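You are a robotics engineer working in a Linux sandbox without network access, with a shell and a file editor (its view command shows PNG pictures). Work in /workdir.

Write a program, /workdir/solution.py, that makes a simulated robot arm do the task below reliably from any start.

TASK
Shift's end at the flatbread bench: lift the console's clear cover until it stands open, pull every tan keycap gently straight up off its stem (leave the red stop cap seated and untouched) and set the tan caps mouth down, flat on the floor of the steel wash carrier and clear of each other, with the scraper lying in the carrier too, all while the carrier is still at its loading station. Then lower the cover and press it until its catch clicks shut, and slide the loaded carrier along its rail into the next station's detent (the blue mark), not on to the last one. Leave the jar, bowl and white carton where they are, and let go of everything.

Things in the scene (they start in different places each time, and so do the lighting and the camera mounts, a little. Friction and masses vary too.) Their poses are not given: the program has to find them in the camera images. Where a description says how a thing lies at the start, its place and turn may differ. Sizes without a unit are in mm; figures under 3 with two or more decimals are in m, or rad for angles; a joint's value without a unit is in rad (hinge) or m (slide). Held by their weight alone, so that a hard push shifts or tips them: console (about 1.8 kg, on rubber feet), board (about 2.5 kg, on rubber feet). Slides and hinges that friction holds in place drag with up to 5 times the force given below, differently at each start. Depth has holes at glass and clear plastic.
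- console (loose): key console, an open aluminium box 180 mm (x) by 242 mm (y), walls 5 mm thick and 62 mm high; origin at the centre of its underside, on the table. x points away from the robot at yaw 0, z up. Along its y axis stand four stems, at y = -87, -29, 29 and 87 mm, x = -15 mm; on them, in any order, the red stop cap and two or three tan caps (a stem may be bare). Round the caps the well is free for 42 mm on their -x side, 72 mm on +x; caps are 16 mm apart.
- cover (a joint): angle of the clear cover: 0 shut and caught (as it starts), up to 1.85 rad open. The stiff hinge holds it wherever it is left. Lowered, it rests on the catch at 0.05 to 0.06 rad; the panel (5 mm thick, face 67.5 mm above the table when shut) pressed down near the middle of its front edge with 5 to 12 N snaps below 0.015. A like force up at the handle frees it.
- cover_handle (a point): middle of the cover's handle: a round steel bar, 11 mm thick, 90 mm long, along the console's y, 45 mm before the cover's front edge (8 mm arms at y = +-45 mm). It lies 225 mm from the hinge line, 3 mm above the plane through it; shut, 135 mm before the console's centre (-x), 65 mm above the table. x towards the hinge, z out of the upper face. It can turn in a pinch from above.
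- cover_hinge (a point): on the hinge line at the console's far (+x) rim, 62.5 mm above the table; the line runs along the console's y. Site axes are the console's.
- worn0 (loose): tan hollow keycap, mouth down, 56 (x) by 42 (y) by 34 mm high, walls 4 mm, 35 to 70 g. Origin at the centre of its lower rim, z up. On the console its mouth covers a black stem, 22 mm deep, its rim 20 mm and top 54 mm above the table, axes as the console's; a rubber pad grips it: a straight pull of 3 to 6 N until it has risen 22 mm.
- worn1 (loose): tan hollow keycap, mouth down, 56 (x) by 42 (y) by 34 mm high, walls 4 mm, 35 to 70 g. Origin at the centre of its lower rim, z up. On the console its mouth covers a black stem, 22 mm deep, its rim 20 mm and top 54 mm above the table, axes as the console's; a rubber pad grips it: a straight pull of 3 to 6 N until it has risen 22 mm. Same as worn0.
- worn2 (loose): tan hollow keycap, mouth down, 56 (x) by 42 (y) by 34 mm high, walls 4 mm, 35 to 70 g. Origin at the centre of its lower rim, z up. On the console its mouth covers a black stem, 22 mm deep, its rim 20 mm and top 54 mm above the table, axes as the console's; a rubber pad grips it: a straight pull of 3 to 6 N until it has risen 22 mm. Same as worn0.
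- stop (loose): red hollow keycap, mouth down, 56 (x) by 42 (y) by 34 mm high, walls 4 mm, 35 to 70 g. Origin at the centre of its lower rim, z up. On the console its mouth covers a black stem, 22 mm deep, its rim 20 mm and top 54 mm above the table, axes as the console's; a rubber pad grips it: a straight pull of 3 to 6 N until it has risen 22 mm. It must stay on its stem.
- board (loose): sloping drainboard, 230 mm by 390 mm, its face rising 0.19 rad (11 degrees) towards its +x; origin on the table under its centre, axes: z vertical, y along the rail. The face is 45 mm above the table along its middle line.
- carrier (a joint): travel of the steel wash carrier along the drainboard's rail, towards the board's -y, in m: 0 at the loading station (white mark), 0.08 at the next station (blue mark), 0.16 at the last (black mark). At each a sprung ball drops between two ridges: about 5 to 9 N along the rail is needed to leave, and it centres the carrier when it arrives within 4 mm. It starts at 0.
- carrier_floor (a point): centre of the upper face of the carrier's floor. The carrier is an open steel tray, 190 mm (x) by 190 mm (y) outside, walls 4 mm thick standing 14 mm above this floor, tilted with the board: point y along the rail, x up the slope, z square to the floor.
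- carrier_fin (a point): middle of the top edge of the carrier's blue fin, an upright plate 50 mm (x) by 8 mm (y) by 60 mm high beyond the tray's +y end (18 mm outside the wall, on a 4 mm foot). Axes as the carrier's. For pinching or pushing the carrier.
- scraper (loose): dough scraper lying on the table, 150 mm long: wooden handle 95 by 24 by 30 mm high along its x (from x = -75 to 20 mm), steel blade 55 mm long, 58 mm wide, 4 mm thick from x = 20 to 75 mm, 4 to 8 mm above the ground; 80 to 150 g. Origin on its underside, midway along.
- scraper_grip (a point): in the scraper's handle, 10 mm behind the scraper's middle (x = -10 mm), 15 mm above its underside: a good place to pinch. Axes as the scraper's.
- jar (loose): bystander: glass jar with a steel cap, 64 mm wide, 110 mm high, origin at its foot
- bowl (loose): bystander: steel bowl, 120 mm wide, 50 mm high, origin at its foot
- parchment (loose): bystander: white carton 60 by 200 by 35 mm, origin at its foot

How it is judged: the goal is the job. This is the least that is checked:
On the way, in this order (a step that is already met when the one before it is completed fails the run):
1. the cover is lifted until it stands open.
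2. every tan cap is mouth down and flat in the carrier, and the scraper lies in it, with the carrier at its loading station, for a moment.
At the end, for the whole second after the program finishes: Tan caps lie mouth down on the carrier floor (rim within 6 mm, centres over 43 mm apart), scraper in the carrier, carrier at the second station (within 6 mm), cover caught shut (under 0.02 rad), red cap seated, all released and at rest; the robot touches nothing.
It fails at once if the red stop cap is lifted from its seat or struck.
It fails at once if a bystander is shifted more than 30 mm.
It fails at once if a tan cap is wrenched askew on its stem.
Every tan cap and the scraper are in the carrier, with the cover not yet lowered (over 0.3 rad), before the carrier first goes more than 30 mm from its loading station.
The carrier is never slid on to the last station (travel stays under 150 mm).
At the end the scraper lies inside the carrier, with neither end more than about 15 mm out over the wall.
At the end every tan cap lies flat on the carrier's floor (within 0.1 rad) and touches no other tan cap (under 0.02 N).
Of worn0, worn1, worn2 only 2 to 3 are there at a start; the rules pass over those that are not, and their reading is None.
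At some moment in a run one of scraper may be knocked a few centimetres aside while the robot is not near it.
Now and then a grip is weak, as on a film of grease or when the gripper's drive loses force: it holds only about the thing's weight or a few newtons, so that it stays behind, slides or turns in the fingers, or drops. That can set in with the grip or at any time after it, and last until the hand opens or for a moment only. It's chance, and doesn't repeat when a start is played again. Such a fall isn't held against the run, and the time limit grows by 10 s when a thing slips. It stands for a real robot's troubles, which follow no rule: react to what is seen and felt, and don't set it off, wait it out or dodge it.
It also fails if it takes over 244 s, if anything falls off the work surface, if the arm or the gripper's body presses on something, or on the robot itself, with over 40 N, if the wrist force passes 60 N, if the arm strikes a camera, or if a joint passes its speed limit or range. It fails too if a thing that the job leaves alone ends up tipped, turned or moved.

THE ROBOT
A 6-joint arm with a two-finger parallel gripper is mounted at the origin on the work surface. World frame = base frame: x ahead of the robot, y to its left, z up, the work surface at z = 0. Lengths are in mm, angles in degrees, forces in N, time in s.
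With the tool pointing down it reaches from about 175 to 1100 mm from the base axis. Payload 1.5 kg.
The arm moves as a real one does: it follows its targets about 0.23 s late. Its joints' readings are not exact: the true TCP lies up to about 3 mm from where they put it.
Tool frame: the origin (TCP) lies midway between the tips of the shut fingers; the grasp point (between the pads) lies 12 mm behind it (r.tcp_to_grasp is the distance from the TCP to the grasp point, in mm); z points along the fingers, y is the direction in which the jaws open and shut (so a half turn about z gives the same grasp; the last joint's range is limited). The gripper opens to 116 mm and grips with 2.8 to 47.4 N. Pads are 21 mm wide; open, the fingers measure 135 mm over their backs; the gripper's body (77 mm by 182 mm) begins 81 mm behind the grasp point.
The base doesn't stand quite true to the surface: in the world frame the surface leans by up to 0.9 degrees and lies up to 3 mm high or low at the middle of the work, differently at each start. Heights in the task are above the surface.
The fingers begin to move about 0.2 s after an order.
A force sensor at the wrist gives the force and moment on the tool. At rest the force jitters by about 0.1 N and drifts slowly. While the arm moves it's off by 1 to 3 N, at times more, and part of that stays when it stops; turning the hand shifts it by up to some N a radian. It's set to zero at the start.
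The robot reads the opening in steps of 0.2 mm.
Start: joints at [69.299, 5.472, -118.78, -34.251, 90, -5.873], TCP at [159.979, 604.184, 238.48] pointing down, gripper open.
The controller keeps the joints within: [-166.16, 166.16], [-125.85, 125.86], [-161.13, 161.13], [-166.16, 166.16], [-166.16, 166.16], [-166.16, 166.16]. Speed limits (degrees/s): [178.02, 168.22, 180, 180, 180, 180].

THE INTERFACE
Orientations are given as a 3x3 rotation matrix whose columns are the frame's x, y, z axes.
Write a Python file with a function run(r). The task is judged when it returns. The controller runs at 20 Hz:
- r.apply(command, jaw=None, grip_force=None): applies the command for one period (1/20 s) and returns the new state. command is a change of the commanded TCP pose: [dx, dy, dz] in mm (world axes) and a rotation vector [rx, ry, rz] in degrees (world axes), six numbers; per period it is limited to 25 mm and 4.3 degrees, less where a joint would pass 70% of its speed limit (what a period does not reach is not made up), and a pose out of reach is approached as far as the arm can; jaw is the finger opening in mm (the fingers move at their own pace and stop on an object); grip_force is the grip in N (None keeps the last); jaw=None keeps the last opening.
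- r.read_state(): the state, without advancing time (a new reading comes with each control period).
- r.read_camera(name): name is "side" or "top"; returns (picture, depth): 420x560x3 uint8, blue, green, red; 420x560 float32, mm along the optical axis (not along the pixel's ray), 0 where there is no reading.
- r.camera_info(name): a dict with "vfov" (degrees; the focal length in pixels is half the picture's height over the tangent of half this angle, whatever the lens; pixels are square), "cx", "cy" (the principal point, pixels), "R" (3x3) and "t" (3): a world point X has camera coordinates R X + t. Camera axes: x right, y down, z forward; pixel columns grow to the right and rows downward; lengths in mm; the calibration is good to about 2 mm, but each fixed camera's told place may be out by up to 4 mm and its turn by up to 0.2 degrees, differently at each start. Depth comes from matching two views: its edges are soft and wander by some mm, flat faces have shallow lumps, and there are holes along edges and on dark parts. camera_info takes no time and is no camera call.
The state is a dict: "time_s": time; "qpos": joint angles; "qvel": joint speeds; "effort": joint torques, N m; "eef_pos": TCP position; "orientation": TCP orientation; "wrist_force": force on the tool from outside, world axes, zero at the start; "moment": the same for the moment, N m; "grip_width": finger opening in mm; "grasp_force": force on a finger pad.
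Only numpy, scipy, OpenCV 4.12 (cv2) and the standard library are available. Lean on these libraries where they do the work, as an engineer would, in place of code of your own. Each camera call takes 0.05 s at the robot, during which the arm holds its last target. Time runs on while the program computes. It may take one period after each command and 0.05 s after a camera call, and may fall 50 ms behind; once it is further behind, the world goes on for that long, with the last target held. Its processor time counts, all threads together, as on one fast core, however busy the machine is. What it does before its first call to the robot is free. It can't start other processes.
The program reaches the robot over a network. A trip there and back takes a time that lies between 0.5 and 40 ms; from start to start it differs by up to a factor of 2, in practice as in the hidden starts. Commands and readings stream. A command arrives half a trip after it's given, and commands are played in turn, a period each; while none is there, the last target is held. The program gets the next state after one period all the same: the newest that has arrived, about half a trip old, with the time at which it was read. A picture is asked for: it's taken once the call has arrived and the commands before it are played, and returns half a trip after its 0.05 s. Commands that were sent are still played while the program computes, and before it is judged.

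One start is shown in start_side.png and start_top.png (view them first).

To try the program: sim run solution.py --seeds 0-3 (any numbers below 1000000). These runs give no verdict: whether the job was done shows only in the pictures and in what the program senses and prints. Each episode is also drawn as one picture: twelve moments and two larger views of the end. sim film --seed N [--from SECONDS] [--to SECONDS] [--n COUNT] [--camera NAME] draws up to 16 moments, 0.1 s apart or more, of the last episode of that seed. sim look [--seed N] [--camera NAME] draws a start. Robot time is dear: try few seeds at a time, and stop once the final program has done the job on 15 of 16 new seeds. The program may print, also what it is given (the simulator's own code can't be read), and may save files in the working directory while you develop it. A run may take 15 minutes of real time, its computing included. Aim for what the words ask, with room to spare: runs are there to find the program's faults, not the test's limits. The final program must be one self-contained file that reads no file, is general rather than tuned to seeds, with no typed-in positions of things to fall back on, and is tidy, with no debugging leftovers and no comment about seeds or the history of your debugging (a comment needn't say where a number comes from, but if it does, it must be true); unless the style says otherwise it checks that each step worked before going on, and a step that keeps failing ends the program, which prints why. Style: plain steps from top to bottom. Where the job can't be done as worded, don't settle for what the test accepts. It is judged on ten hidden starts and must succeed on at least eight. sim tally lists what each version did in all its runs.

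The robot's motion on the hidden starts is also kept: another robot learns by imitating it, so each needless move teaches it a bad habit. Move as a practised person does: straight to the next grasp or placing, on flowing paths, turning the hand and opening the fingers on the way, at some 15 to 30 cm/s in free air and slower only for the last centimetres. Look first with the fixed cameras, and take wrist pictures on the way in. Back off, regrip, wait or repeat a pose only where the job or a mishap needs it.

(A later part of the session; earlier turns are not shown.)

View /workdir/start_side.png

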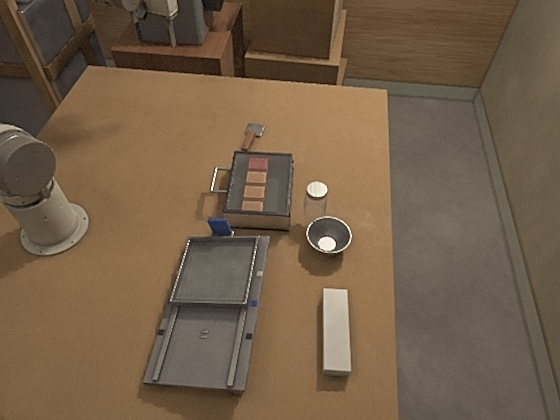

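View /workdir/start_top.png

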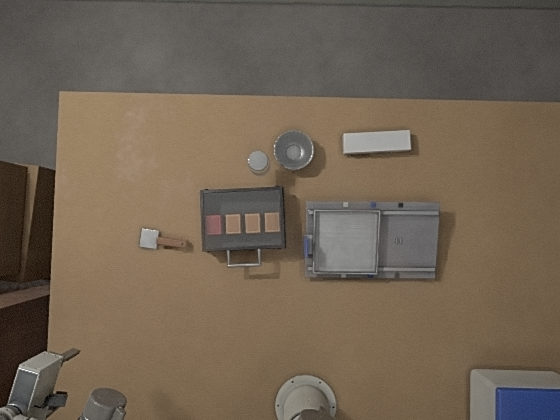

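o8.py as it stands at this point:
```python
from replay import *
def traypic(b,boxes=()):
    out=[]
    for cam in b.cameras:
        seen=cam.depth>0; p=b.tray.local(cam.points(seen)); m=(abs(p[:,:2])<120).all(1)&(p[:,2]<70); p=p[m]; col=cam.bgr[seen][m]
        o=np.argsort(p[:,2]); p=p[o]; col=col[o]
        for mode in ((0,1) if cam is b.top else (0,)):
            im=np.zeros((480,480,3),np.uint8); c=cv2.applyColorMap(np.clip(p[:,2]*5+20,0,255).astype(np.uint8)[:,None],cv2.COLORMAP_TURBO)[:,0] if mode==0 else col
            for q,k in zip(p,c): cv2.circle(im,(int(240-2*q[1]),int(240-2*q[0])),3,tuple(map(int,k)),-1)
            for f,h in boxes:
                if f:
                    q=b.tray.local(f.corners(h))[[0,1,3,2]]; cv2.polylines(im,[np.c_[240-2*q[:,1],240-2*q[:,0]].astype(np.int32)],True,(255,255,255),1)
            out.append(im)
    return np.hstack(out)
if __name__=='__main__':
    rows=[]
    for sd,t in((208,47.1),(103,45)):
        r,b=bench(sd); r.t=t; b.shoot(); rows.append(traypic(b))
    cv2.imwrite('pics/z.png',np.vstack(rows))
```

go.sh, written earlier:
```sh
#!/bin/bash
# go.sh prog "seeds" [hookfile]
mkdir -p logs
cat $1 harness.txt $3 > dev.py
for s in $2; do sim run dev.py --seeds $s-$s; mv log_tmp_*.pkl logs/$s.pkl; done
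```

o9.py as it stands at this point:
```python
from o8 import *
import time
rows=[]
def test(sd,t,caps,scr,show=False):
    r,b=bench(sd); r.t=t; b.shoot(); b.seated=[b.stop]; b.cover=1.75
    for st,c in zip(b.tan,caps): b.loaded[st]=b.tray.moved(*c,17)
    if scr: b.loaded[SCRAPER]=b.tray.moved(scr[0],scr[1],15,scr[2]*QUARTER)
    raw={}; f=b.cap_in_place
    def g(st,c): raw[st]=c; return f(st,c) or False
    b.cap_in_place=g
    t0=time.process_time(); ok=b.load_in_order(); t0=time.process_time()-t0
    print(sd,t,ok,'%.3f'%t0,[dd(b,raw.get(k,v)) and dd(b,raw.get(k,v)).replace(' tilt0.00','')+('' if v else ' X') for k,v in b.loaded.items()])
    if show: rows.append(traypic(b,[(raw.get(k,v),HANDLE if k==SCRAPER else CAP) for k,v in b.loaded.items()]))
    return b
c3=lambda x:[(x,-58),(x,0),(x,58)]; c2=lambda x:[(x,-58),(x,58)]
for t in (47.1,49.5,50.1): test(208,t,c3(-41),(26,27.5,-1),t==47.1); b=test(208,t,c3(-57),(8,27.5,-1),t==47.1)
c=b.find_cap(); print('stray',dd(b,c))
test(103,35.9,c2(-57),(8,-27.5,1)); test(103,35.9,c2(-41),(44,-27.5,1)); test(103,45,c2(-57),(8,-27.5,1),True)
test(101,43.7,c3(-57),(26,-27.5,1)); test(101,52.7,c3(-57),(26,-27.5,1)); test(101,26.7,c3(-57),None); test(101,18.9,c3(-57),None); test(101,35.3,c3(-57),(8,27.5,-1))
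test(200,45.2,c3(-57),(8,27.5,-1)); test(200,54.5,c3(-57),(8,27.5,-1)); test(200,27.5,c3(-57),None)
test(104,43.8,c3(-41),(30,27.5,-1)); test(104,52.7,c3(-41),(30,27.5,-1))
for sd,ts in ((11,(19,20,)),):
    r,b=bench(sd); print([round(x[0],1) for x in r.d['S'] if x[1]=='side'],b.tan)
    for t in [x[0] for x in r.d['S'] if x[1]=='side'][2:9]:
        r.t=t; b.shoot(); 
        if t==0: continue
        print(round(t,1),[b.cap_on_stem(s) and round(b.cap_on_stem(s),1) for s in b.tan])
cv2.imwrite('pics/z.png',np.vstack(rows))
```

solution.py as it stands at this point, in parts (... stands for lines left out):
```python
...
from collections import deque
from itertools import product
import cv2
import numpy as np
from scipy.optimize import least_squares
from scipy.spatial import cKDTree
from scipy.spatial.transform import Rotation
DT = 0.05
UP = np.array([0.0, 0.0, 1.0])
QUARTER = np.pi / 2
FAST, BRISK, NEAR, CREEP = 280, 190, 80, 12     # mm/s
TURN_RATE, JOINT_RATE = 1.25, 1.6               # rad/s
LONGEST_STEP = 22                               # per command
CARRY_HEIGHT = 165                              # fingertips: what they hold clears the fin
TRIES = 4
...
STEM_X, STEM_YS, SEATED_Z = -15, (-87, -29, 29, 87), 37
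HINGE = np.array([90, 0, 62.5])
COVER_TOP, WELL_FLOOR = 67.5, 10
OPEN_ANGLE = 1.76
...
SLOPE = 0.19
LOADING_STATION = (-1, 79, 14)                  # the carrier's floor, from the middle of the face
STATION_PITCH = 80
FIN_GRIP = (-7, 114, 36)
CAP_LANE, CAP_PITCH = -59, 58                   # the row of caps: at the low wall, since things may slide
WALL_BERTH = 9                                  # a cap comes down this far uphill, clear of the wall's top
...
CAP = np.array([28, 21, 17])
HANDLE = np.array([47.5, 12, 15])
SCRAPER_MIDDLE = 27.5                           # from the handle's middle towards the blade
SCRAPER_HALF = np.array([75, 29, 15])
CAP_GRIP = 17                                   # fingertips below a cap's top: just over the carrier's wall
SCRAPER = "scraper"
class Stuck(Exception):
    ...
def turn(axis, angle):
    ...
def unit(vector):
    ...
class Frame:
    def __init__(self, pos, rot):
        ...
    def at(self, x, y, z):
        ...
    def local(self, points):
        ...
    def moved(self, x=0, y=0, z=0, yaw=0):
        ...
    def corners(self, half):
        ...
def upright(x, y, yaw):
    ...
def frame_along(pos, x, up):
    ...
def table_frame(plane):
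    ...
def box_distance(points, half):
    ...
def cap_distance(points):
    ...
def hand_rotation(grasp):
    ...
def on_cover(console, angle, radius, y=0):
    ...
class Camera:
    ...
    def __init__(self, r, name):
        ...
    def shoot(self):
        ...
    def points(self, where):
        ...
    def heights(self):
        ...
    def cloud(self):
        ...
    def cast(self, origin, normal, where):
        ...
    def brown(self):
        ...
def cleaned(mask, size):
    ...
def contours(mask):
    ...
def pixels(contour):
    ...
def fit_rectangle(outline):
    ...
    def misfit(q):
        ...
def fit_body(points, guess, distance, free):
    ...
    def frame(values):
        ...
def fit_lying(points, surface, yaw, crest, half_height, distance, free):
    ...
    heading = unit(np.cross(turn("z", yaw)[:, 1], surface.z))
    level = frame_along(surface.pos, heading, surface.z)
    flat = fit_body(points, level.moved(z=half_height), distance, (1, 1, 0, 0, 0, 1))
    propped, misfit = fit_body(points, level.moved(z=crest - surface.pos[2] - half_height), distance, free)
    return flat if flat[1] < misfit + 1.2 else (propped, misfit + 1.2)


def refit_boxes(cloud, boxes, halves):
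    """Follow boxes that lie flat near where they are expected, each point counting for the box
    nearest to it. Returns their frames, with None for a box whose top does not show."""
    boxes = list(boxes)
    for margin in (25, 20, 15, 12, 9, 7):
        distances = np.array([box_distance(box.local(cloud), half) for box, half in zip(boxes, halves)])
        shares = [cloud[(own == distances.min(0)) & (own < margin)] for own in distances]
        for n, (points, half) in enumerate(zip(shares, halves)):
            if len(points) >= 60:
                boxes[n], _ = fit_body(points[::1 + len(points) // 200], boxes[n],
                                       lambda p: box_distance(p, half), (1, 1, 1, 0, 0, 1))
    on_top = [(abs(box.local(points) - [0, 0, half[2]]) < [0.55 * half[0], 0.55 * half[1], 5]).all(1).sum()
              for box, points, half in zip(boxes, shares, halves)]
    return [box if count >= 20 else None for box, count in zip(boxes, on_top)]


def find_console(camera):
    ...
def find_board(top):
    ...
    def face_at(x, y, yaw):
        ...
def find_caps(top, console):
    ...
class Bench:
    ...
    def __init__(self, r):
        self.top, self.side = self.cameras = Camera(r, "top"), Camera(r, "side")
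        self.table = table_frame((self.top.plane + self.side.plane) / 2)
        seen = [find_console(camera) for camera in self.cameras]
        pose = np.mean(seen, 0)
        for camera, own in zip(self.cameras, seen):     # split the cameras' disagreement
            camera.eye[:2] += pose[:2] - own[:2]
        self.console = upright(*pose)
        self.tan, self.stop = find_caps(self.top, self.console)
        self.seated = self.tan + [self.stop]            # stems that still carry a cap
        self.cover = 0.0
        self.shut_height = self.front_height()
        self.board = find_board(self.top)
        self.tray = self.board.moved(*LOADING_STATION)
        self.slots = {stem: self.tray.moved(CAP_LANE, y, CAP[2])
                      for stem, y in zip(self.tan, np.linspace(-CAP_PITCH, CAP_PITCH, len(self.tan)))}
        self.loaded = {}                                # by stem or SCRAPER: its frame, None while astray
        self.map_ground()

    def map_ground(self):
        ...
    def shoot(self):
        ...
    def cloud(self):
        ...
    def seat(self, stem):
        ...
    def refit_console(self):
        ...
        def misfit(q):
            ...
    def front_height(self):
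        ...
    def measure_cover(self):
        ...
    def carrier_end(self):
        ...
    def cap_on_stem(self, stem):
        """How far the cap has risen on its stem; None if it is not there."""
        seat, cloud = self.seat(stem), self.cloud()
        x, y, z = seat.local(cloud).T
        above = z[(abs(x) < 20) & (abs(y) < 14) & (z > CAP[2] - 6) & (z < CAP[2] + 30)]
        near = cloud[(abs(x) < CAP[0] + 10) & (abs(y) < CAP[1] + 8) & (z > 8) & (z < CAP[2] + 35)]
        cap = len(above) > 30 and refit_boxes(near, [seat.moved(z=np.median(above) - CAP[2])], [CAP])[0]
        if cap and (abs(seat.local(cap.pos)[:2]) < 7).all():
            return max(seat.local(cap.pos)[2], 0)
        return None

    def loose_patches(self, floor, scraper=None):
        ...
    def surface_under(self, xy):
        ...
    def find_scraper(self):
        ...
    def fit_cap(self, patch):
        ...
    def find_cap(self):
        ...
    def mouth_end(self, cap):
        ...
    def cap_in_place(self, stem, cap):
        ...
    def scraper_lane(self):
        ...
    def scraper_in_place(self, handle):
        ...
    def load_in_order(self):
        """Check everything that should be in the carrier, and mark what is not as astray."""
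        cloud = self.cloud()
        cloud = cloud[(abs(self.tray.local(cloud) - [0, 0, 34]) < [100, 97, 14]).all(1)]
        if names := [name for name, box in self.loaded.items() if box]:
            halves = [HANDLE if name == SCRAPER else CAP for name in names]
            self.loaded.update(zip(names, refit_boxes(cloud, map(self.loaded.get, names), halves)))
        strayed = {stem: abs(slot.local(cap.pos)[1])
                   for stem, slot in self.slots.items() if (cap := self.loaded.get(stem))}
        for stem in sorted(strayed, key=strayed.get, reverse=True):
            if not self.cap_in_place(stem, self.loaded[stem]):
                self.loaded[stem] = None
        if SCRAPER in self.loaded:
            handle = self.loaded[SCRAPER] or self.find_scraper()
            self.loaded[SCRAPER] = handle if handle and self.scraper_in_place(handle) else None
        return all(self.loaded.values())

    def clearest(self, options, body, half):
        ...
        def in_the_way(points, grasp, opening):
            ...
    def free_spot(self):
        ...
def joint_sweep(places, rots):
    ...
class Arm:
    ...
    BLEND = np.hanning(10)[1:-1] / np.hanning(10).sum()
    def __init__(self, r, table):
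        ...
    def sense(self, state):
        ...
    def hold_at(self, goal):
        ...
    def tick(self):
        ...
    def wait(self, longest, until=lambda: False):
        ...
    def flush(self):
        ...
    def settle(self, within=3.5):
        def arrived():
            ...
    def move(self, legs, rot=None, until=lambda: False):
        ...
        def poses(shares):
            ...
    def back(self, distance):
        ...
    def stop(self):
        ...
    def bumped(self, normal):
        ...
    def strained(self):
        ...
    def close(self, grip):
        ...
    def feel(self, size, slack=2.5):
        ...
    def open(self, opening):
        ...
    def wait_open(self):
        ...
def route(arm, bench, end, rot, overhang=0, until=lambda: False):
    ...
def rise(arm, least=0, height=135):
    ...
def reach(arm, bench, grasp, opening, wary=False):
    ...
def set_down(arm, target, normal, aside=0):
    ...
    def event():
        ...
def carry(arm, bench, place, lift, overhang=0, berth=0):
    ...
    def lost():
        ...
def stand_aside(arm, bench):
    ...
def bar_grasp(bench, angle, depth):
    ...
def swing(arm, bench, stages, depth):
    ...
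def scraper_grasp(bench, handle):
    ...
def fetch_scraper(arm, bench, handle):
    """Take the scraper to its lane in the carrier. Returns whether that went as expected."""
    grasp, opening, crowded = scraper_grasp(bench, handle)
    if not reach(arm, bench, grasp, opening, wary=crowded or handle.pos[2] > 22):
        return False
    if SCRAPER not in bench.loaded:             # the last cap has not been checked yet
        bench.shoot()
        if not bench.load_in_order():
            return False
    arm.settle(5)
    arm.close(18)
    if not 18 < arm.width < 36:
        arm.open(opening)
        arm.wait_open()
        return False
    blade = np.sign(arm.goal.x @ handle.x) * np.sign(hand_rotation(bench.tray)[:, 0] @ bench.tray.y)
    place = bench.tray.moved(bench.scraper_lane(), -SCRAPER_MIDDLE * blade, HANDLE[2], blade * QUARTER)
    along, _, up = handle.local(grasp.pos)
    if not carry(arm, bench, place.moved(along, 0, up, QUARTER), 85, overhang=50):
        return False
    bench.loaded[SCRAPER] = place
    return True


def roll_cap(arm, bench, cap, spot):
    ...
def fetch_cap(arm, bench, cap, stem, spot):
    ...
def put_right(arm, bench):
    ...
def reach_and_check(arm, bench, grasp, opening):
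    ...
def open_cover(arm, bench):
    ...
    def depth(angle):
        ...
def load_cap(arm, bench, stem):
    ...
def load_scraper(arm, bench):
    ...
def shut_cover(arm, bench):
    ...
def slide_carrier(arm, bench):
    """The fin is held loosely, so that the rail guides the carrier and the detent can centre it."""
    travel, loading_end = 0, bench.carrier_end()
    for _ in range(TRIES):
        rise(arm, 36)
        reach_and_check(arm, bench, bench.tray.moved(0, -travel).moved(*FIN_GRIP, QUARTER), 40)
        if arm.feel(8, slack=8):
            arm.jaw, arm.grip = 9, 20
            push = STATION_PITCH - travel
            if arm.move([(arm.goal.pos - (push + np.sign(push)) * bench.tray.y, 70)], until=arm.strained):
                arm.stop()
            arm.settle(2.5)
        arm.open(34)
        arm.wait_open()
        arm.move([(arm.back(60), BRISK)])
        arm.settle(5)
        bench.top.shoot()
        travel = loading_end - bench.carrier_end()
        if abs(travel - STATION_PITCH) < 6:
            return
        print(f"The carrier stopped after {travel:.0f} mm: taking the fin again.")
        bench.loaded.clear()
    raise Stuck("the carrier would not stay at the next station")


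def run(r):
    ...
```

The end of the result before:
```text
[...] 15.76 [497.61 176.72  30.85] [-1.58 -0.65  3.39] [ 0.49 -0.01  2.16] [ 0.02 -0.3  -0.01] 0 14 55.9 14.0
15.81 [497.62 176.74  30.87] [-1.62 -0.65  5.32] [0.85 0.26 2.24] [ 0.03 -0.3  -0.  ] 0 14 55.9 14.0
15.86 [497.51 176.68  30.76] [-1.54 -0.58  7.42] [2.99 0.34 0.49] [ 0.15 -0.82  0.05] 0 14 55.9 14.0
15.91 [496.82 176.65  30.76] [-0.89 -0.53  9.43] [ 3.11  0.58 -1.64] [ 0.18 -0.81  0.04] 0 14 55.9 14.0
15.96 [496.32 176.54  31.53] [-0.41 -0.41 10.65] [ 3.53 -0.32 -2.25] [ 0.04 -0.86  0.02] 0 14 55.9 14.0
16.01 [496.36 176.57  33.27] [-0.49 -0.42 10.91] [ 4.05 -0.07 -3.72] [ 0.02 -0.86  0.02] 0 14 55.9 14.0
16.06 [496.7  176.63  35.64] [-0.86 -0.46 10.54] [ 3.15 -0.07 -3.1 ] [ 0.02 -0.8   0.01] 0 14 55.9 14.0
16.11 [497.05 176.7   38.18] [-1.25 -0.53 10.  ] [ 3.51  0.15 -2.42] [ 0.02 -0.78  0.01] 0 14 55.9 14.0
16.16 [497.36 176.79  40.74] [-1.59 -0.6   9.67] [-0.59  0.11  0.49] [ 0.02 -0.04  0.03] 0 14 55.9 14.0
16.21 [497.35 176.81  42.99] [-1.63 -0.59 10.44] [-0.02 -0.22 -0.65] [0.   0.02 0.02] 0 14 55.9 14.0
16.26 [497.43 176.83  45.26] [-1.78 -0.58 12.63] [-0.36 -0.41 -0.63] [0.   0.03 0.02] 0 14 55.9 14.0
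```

```bash
cd /workdir && python3 - <<'E'
s=open('solution.py').read()
def rep(a,b):
    global s
    assert s.count(a)==1,a
    s=s.replace(a,b)
rep("""        if arm.feel(8, slack=8):
            arm.jaw, arm.grip = 9, 20
            push = STATION_PITCH - travel
            if arm.move([(arm.goal.pos - (push + np.sign(push)) * bench.tray.y, 70)], until=arm.strained):
                arm.stop()
            arm.settle(2.5)
""","""        pushed = arm.feel(8, slack=8)
        if pushed:
            arm.jaw, arm.grip = 9, 20
            push = STATION_PITCH - travel
            if arm.move([(arm.goal.pos - (push + np.sign(push)) * bench.tray.y, 70)], until=arm.strained):
                arm.stop()
                pushed = False
            arm.settle(2.5)
""")
rep("""        if abs(travel - STATION_PITCH) < 6:
            return
        print(f"The carrier stopped after {travel:.0f} mm: taking the fin again.")
        bench.loaded.clear()
""","""        if abs(travel - STATION_PITCH) < (10 if pushed else 3):     # the arm measures finer than the camera
            return
        print(f"The carrier stopped after {travel:.0f} mm: taking the fin again.")
        if abs(travel) < 8:                     # still in its first detent
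            travel = 0
        bench.loaded.clear()
""")
open('solution.py','w').write(s)
E
cat mkhook.py; python3 mkhook.py cap:2:2.2 scr:1:3.0 > h2.txt; cat h2.txt | tail -20
```

```text
import sys
# events: kind:nth:delay  -> open the jaw 'delay' s after the n-th firm grip of that kind began
ev=[tuple(a.split(':')) for a in sys.argv[1:]]
print(open('spy.txt').read())
print('''
_EV=%r; _st=dict(n={},held=None,t0=0,until=-1)
def _hook(w,c,jaw,grip):
    st=getattr(w,'st',None)
    if st is None: return c,jaw,grip
    wd=st['grip_width']; kind=None
    if st['grasp_force']>6 and jaw==0: kind='cap' if wd>38 else 'scr' if wd>18 else 'bar' if wd>8.7 else None
    if kind and not _st['held']:
        _st['n'][kind]=_st['n'].get(kind,0)+1; _st['t0']=w.t; _st['held']=kind
    if jaw: _st['held']=None
    for e in list(_EV):
        if _st['held']==e[0] and _st['n'][e[0]]==int(e[1]) and w.t-_st['t0']>float(e[2]):
            _EV.remove(e); _st['until']=w.t+(float(e[3]) if len(e)>3 else .35); _st['w']=wd+4; print('%%.1f INJECT'%%w.t,e,np.round(st['eef_pos']))
    if w.t<_st['until'] and not jaw: return c,_st['w'],grip
    return c,jaw,grip
'''%ev)
_spy(Bench,'clearest',lambda a,o:o[1:] if o[2] or o[1] not in (54,80) else None)
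_spy(None,'set_down',lambda a,o:None if o else (o,np.round(a[0].tcp-a[1],1)))
_spy(Arm,'feel',lambda a,o:None if o else (o,a[0].width))


_EV=[('cap', '2', '2.2'), ('scr', '1', '3.0')]; _st=dict(n={},held=None,t0=0,until=-1)
def _hook(w,c,jaw,grip):
    st=getattr(w,'st',None)
    if st is None: return c,jaw,grip
    wd=st['grip_width']; kind=None
    if st['grasp_force']>6 and jaw==0: kind='cap' if wd>38 else 'scr' if wd>18 else 'bar' if wd>8.7 else None
    if kind and not _st['held']:
        _st['n'][kind]=_st['n'].get(kind,0)+1; _st['t0']=w.t; _st['held']=kind
    if jaw: _st['held']=None
    for e in list(_EV):
        if _st['held']==e[0] and _st['n'][e[0]]==int(e[1]) and w.t-_st['t0']>float(e[2]):
            _EV.remove(e); _st['until']=w.t+(float(e[3]) if len(e)>3 else .35); _st['w']=wd+4; print('%.1f INJECT'%w.t,e,np.round(st['eef_pos']))
    if w.t<_st['until'] and not jaw: return c,_st['w'],grip
    return c,jaw,grip
```

```bash
cd /workdir && ./go.sh solution.py "202" h2.txt | uniq | cut -c1-200
```

```text
seed 202: ran (47.9 s, 0.76 s of it while the program computed)
  peaks (forces smoothed over 0.04 s; joint_speed as a share of its limit): {'wrist_N': 14.38, 'joint_speed': 0.4}
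  printed:
    0.0 find_scraper (array([-41., 250.,  15.]), array([-0.51, -0.86,  0.  ]))
    9.0 measure_cover 1.753
    22.7 INJECT ('cap', '2', '2.2') [ 466. -127.  165.]
    23.3 set_down (False, array([-0.1, 13.3, 80.6]))
    A cap did not arrive as it should: looking for it.
    23.5 cap_on_stem None
    26.0 cap_on_stem None
    34.1 find_scraper (array([-86., 253.,  15.]), array([-0.66, -0.75,  0.  ]))
    36.0 find_scraper (array([-82., 256.,  15.]), array([-0.66, -0.75,  0.  ]))
    41.5 INJECT ('scr', '1', '3.0') [ 481. -145.  156.]
    42.0 set_down (False, array([-9.8,  7.3, 53.5]))
    The scraper or a cap is not where it should be: putting it right.
    44.3 load_in_order ['[-63 -59  18] tilt0.00 yaw2', None, '[-51  53  17] tilt0.00 yaw-3', None]
    44.5 load_in_order [None, None, None, None]
    44.5 find_cap (array([ 431., -257.,   65.]), array([-0.19, -0.01,  0.98]), array([0.98, 0.03, 0.19]))
    44.9 load_in_order [None, None, None, None]
    45.1 load_in_order [None, None, None, None]
    45.1 find_cap (array([ 431., -256.,   65.]), array([-0.19, -0.01,  0.98]), array([-0.98, -0.05, -0.19]))
    45.5 load_in_order [None, None, None, None]
    45.5 find_cap (array([ 430., -257.,   65.]), array([-0.19, -0.01,  0.98]), array([0.98, 0.07, 0.19]))
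    45.8 load_in_order ['[-63 -60  18] tilt0.00 yaw-1', None, None, None]
    46.0 load_in_order ['[-56 -57  18] tilt0.00 yaw17', None, None, None]
    46.2 load_in_order [None, None, None, None]
    46.2 find_cap (array([ 430., -256.,   65.]), array([-0.19, -0.01,  0.98]), array([0.98, 0.06, 0.19]))
    Stopped: a tan cap and the scraper could not be put right in the carrier.
seed 202 drawn, picture: /workdir/pics/film_65_202.png
1 run
```

```bash
cd /workdir && python3 - <<'E'
from o8 import *
r,b=bench(202); rows=[]
for t in (26,44.5):
    r.t=t; b.shoot(); rows.append(traypic(b))
cv2.imwrite('pics/z.png',np.vstack(rows))
E
```

View /workdir/pics/z.png

View /workdir/pics/film_65_202.png

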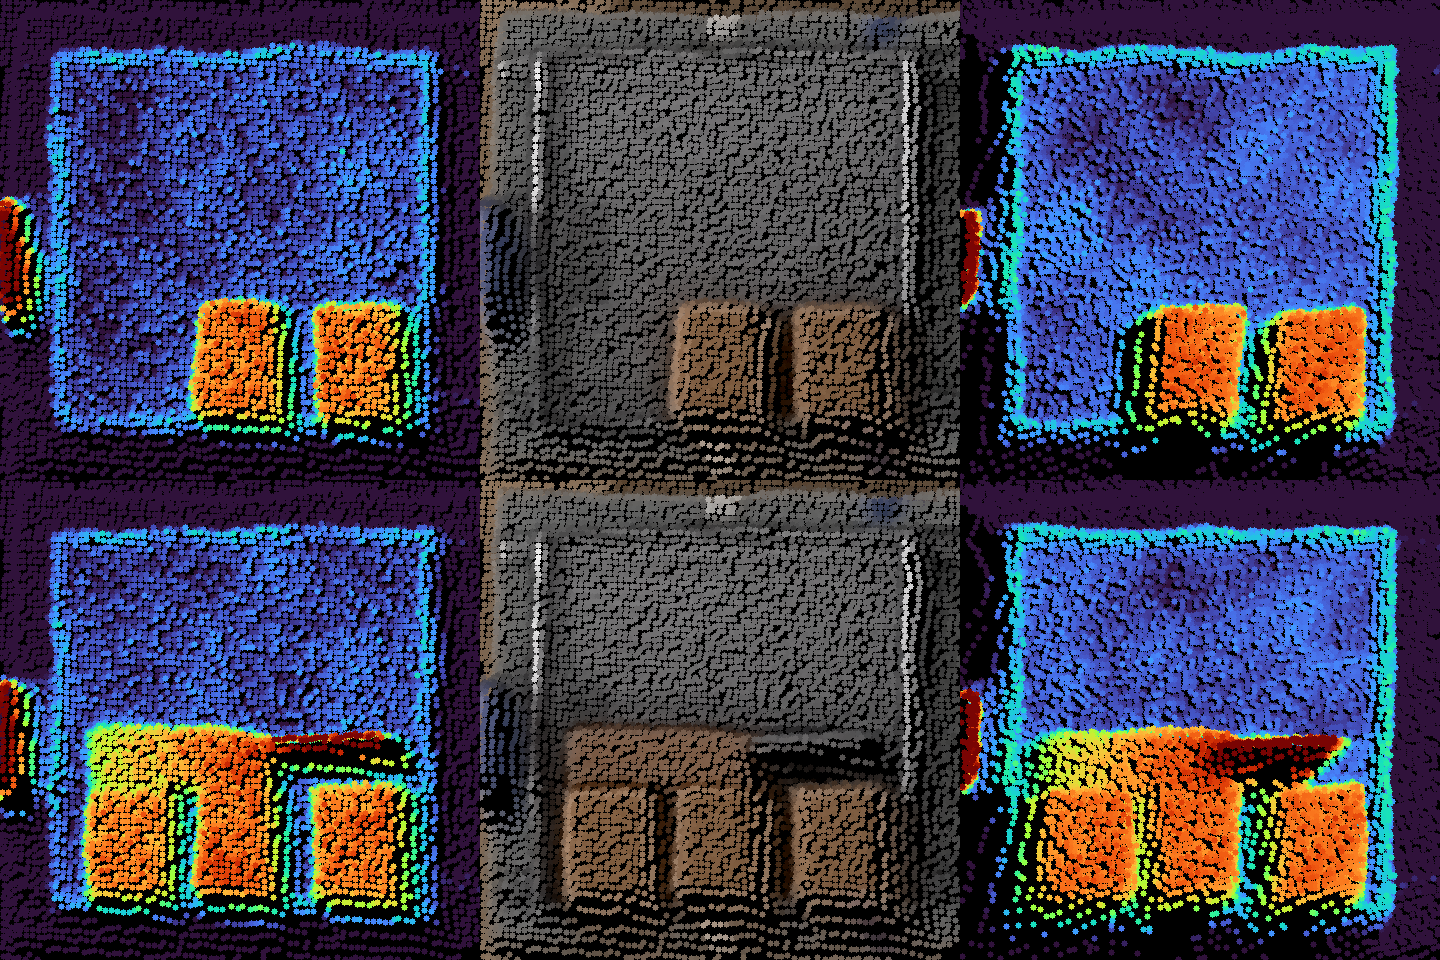

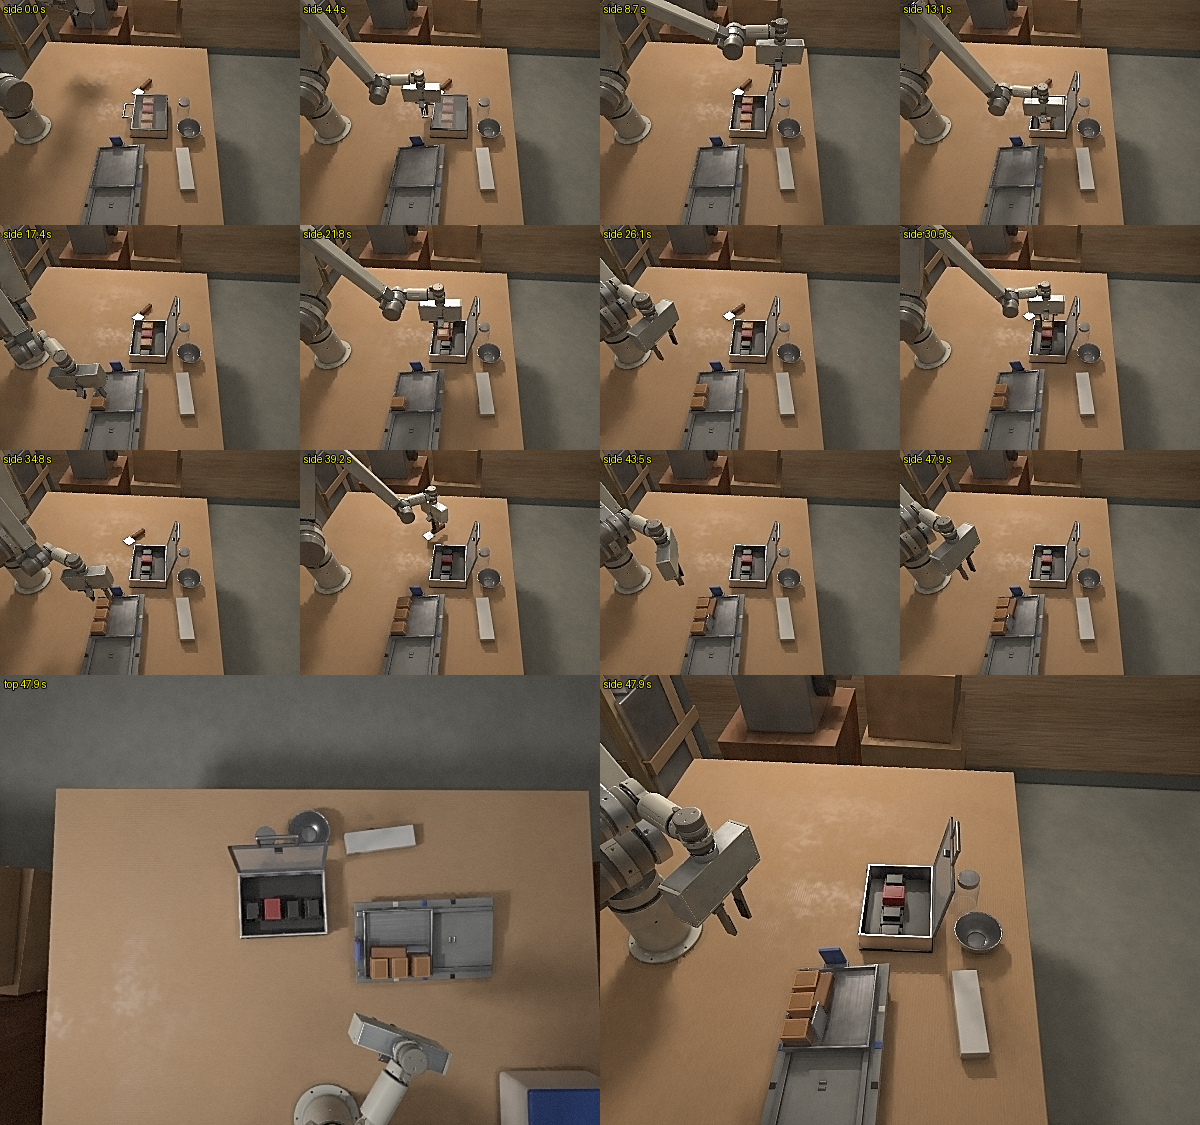

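```bash
cd /workdir && python3 - <<'E'
s=open('solution.py').read()
def rep(a,b):
    global s
    assert s.count(a)==1,a
    s=s.replace(a,b)
rep('''    for margin in (25, 15, 12, 9, 7):''' if 0 else '''    for margin in (25, 20, 15, 12, 9, 7):
''','''    for scale in (0.5, 0.4, 0.3, 0.2, 0.15, 0.15):
''')
rep('''        shares = [cloud[(own == distances.min(0)) & (own < margin)] for own in distances]
''','''        shares = [cloud[(own == distances.min(0)) & (own < scale * half[0] * (1 if half is HANDLE else .7))] for own, half in zip(distances, halves)]
''')
rep('''        if names := [name for name, box in self.loaded.items() if box]:
            halves = [HANDLE if name == SCRAPER else CAP for name in names]
            self.loaded.update(zip(names, refit_boxes(cloud, map(self.loaded.get, names), halves)))
''','''        names = [name for name in self.loaded if name in self.places]
        expected = [self.loaded[name] or self.places[name] for name in names]
        halves = [HANDLE if name == SCRAPER else CAP for name in names]
        self.loaded.update(zip(names, refit_boxes(cloud, expected, halves)))
''')
rep('''        self.loaded = {}                                # by stem or SCRAPER: its frame, None while astray
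''','''        self.places = dict(self.slots)                  # by stem or SCRAPER: where it is meant to lie
        self.loaded = {}                                # likewise: where it does lie, None while astray
''')
rep('''    along, _, up = handle.local(grasp.pos)
''','''    bench.places[SCRAPER] = place
    along, _, up = handle.local(grasp.pos)
''')
# tidy form of the per-box reach
rep(s[s.index("def refit_boxes("):s.index("    on_top = [(abs(box.local(points)")],'''def refit_boxes(cloud, boxes, halves, reaches):
    """Follow boxes that lie flat about where they are expected. Each point counts for the box nearest to it,
    if within that box's shrinking reach. Returns their frames, with None for a box whose top does not show."""
    boxes = list(boxes)
    for margins in np.linspace(reaches, 5, 6):
        distances = np.array([box_distance(box.local(cloud), half) for box, half in zip(boxes, halves)])
        shares = [cloud[(own == distances.min(0)) & (own < margin)] for own, margin in zip(distances, margins)]
        for n, (points, half) in enumerate(zip(shares, halves)):
            if len(points) >= 60:
                boxes[n], _ = fit_body(points[::1 + len(points) // 200], boxes[n],
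                                       lambda p: box_distance(p, half), (1, 1, 1, 0, 0, 1))
''')
rep('''        halves = [HANDLE if name == SCRAPER else CAP for name in names]
        self.loaded.update(zip(names, refit_boxes(cloud, expected, halves)))''','''        halves, reaches = zip(*((HANDLE, 25) if name == SCRAPER else (CAP, 9) for name in names))
        self.loaded.update(zip(names, refit_boxes(cloud, expected, halves, reaches)))''')
rep("CAP[2])], [CAP])[0]","CAP[2])], [CAP], [9])[0]")
open('solution.py','w').write(s)
t=open('o9.py').read()
t=t.replace("    if scr: b.loaded[SCRAPER]=b.tray.moved(scr[0],scr[1],15,scr[2]*QUARTER)","    if scr: b.places[SCRAPER]=b.loaded[SCRAPER]=b.tray.moved(scr[0],scr[1],15,scr[2]*QUARTER)")
t=t[:t.index("for t in (47.1")]+'''
for t in (44.3,44.5,44.9,45.5): test(202,t,c3(-59),(6,27.5,-1),t==44.3); test(202,t,c3(-59),None,t==44.3)
test(202,26,c3(-59),None)
for t in (47.2,56.6): test(208,t,c3(-59),(6,27.5,-1),t==47.2)
test(103,35.9,c2(-59),(8,-27.5,1)); test(103,45,c2(-59),(8,-27.5,1))
test(101,47.2,c3(-59),(6,-27.5,1)); test(101,56.2,c3(-59),(6,-27.5,1)); test(101,38.9,c3(-59),(6,-27.5,1)); test(101,22.5,c3(-59),None)
test(200,45.2,c3(-59),(8,27.5,-1)); test(200,54.5,c3(-59),(8,27.5,-1)); test(200,27.5,c3(-59),None)
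test(104,43.8,c3(-59),(8,27.5,-1)); test(104,35.9,c3(-59),None)
test(200,45.2,[(-59,-45),(-59,13),(-59,71)],(8,27.5,-1))
r,b=bench(11)
for r.t in (13.1,18.5,23.8,26.3): b.shoot(); print([b.cap_on_stem(s) and round(b.cap_on_stem(s),1) for s in b.tan])
cv2.imwrite('pics/z.png',np.vstack(rows))
'''
open('o9.py','w').write(t)
E
awk 'length>120' solution.py; python3 o9.py
```

View /workdir/pics/z.png

```text
202 44.3 False 0.111 ['[-63 -60  18] yaw2', '[-56   2  19] yaw-0', '[-58  53  17] yaw-1', None]
202 44.3 True 0.041 ['[-63 -60  18] yaw2', '[-53   3  19] yaw-1', '[-58  55  18] yaw3']
202 44.5 False 0.115 ['[-62 -60  18] yaw1', '[-52   3  19] yaw-2', '[-59  55  17] yaw-3', None]
202 44.5 True 0.042 ['[-62 -60  18] yaw1', '[-52   3  19] yaw-4', '[-58  54  17] yaw-4']
202 44.9 False 0.107 ['[-62 -59  18] yaw-1', '[-52   3  19] yaw-2', '[-61  56  18] yaw4', None]
202 44.9 True 0.041 ['[-62 -59  18] yaw-1', '[-55   3  19] yaw-1', '[-58  55  17] yaw3']
202 45.5 False 0.118 ['[-63 -60  18] yaw-2', '[-57   2  18] yaw1', '[-60  55  18] yaw2', None]
202 45.5 True 0.040 ['[-63 -60  18] yaw-2', '[-53   3  18] yaw-3', '[-58  55  18] yaw3']
202 26 False 0.028 ['[-64 -60  18] yaw-0', '[-62   2  18] yaw-3', None]
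208 47.2 True 0.058 ['[-63 -59  17] yaw2', '[-61   2  18] yaw3', '[-60  57  18] yaw9', '[-17  33  15] yaw-85']
208 56.6 True 0.052 ['[-63 -59  18] yaw4', '[-62   1  18] yaw6', '[-58  58  19] yaw9', '[-16  33  14] yaw-82']
103 35.9 True 0.047 ['[-61 -57  17] yaw-2', '[-63  54  18] yaw-1', '[-14 -17  14] yaw79']
103 45 True 0.044 ['[-61 -57  17] yaw-1', '[-62  54  18] yaw-1', '[-14 -19  14] yaw79']
101 47.2 True 0.045 ['[-63 -60  18] yaw-3', '[-63   0  18] yaw-1', '[-62  57  17] yaw-1', '[  5 -29  15] yaw91']
101 56.2 True 0.046 ['[-62 -60  19] yaw-0', '[-63  -2  18] yaw-0', '[-61  56  17] yaw-4', '[  4 -29  15] yaw92']
101 38.9 False 0.048 ['[-63 -61  18] yaw-2', '[-63  -1  18] yaw0', '[-62  56  17] yaw-3', None]
101 22.5 False 0.017 ['[-63 -60  17] yaw-1', None, None]
200 45.2 True 0.051 ['[-64 -58  17] yaw1', '[-65  -1  17] yaw1', '[-63  59  18] yaw-3', '[ 6 31 14] yaw-89']
200 54.5 True 0.050 ['[-66 -57  18] yaw2', '[-66   0  18] yaw1', '[-64  59  18] yaw2', '[ 6 33 15] yaw-88']
200 27.5 False 0.029 ['[-64 -56  18] yaw0', '[-66   0  18] yaw2', None]
104 43.8 False 0.063 ['[-39 -58  18] yaw6 X', '[-42   3  18] yaw-4 X', '[-38  59  20] yaw-3 X', '[32 29 16] yaw-92']
104 35.9 False 0.045 ['[-40 -58  19] yaw1 X', '[-41   2  19] yaw3 X', '[-38  58  19] yaw3 X']
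200 45.2 True 0.060 ['[-64 -56  18] yaw-8', '[-65   0  17] yaw0', '[-63  59  18] yaw-3', '[ 6 31 14] yaw-89']
[np.float64(0.5), np.float64(1.9), 0]
[np.float64(3.9), np.float64(0.2), np.float64(0.4)]
[None, np.float64(1.4), 0]
[None, np.float64(0.0), np.float64(0.4)]
```

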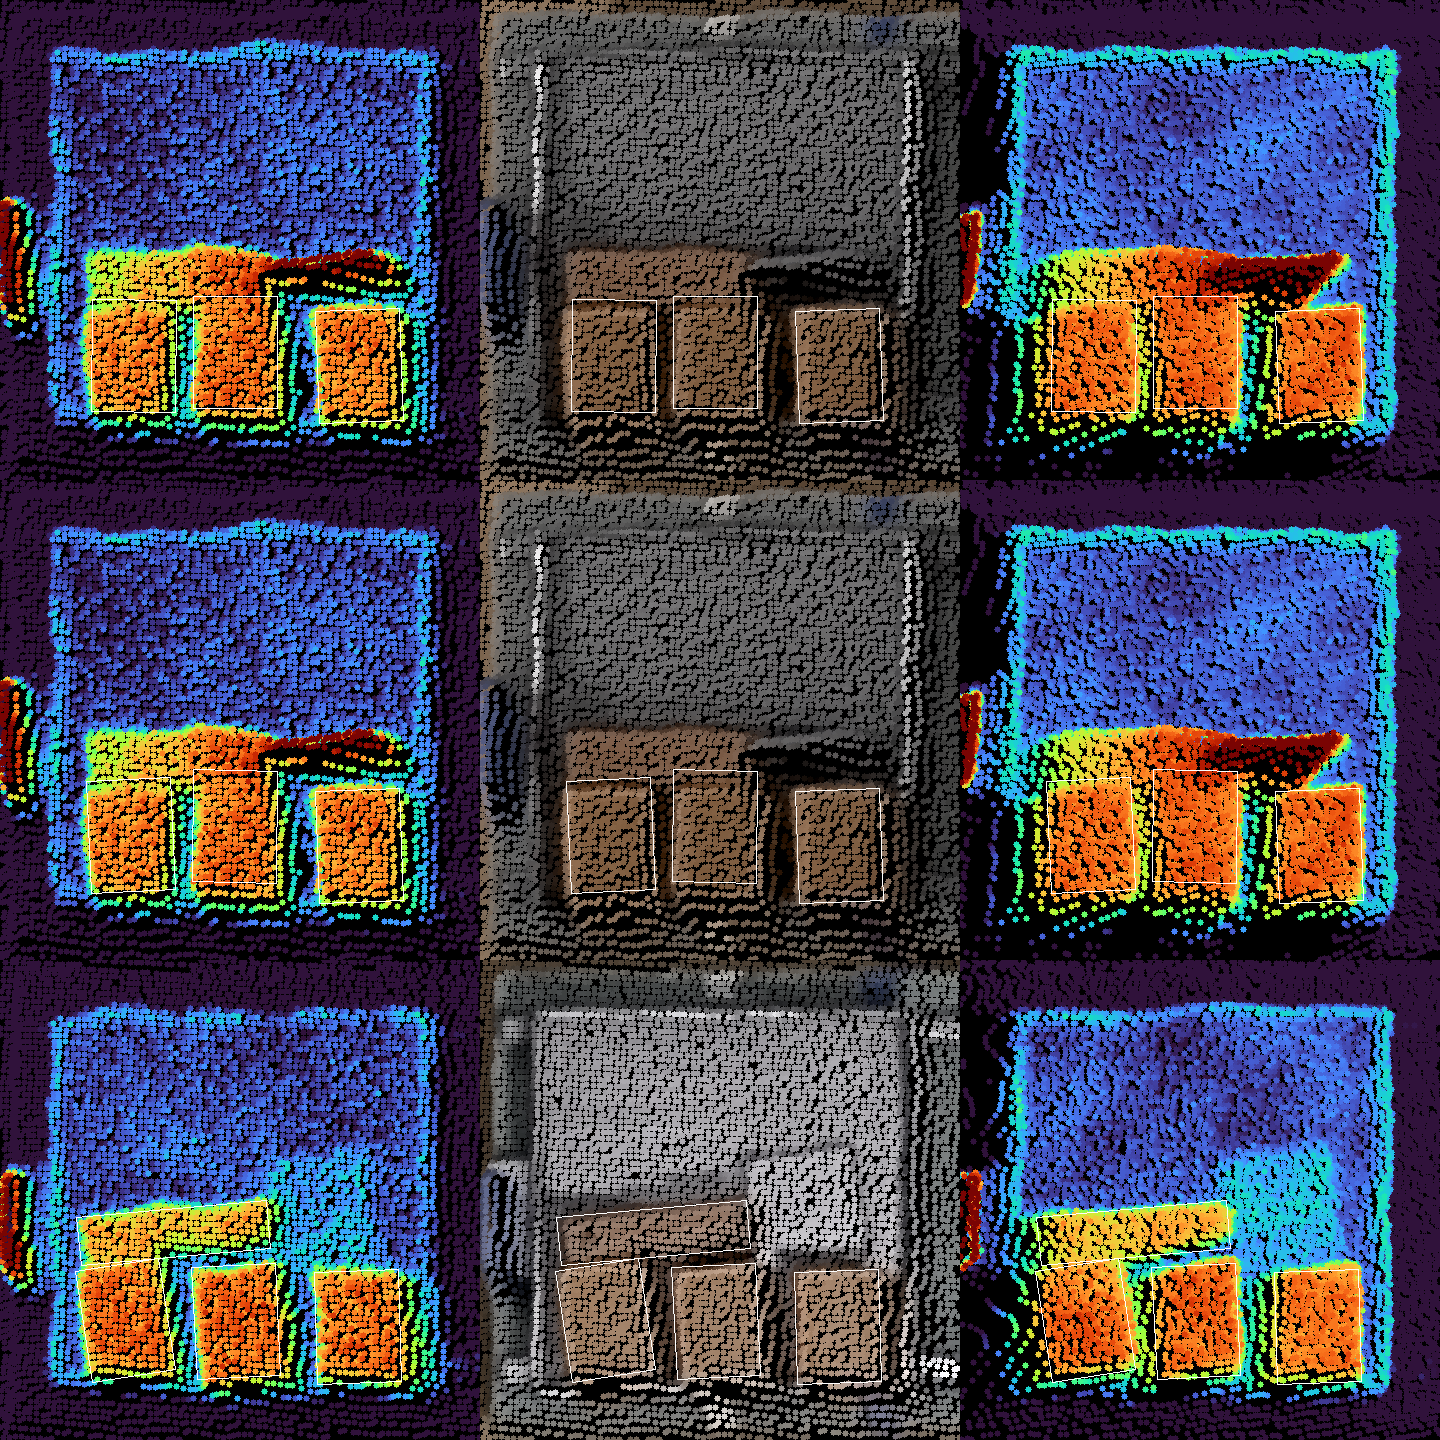

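```bash
cd /workdir && python3 - <<'E'
from o8 import *
for t in (44.3,44.5,44.9,45.5):
    r,b=bench(202); r.t=t; b.shoot(); b.seated=[b.stop]
    b.loaded=dict(b.slots); b.places[SCRAPER]=b.tray.moved(6,27.5,15,-QUARTER); b.loaded[SCRAPER]=None
    f=b.scraper_in_place; b.scraper_in_place=lambda h:(print(dd(b,h),round(h.x@b.tray.z,2)),f(h))[1]
    print(b.load_in_order(), dd(b,b.find_scraper()))
E
```

```text
[-20  28  17] tilt0.19 yaw-88 0.19
False [-20  28  17] tilt0.19 yaw-88
[-19  28  17] tilt0.18 yaw-93 0.18
False [-19  28  17] tilt0.18 yaw-93
[-18  29  17] tilt0.18 yaw-89 0.18
False [-18  29  17] tilt0.18 yaw-89
[-19  27  17] tilt0.18 yaw-89 0.18
False [-19  27  17] tilt0.18 yaw-89
```

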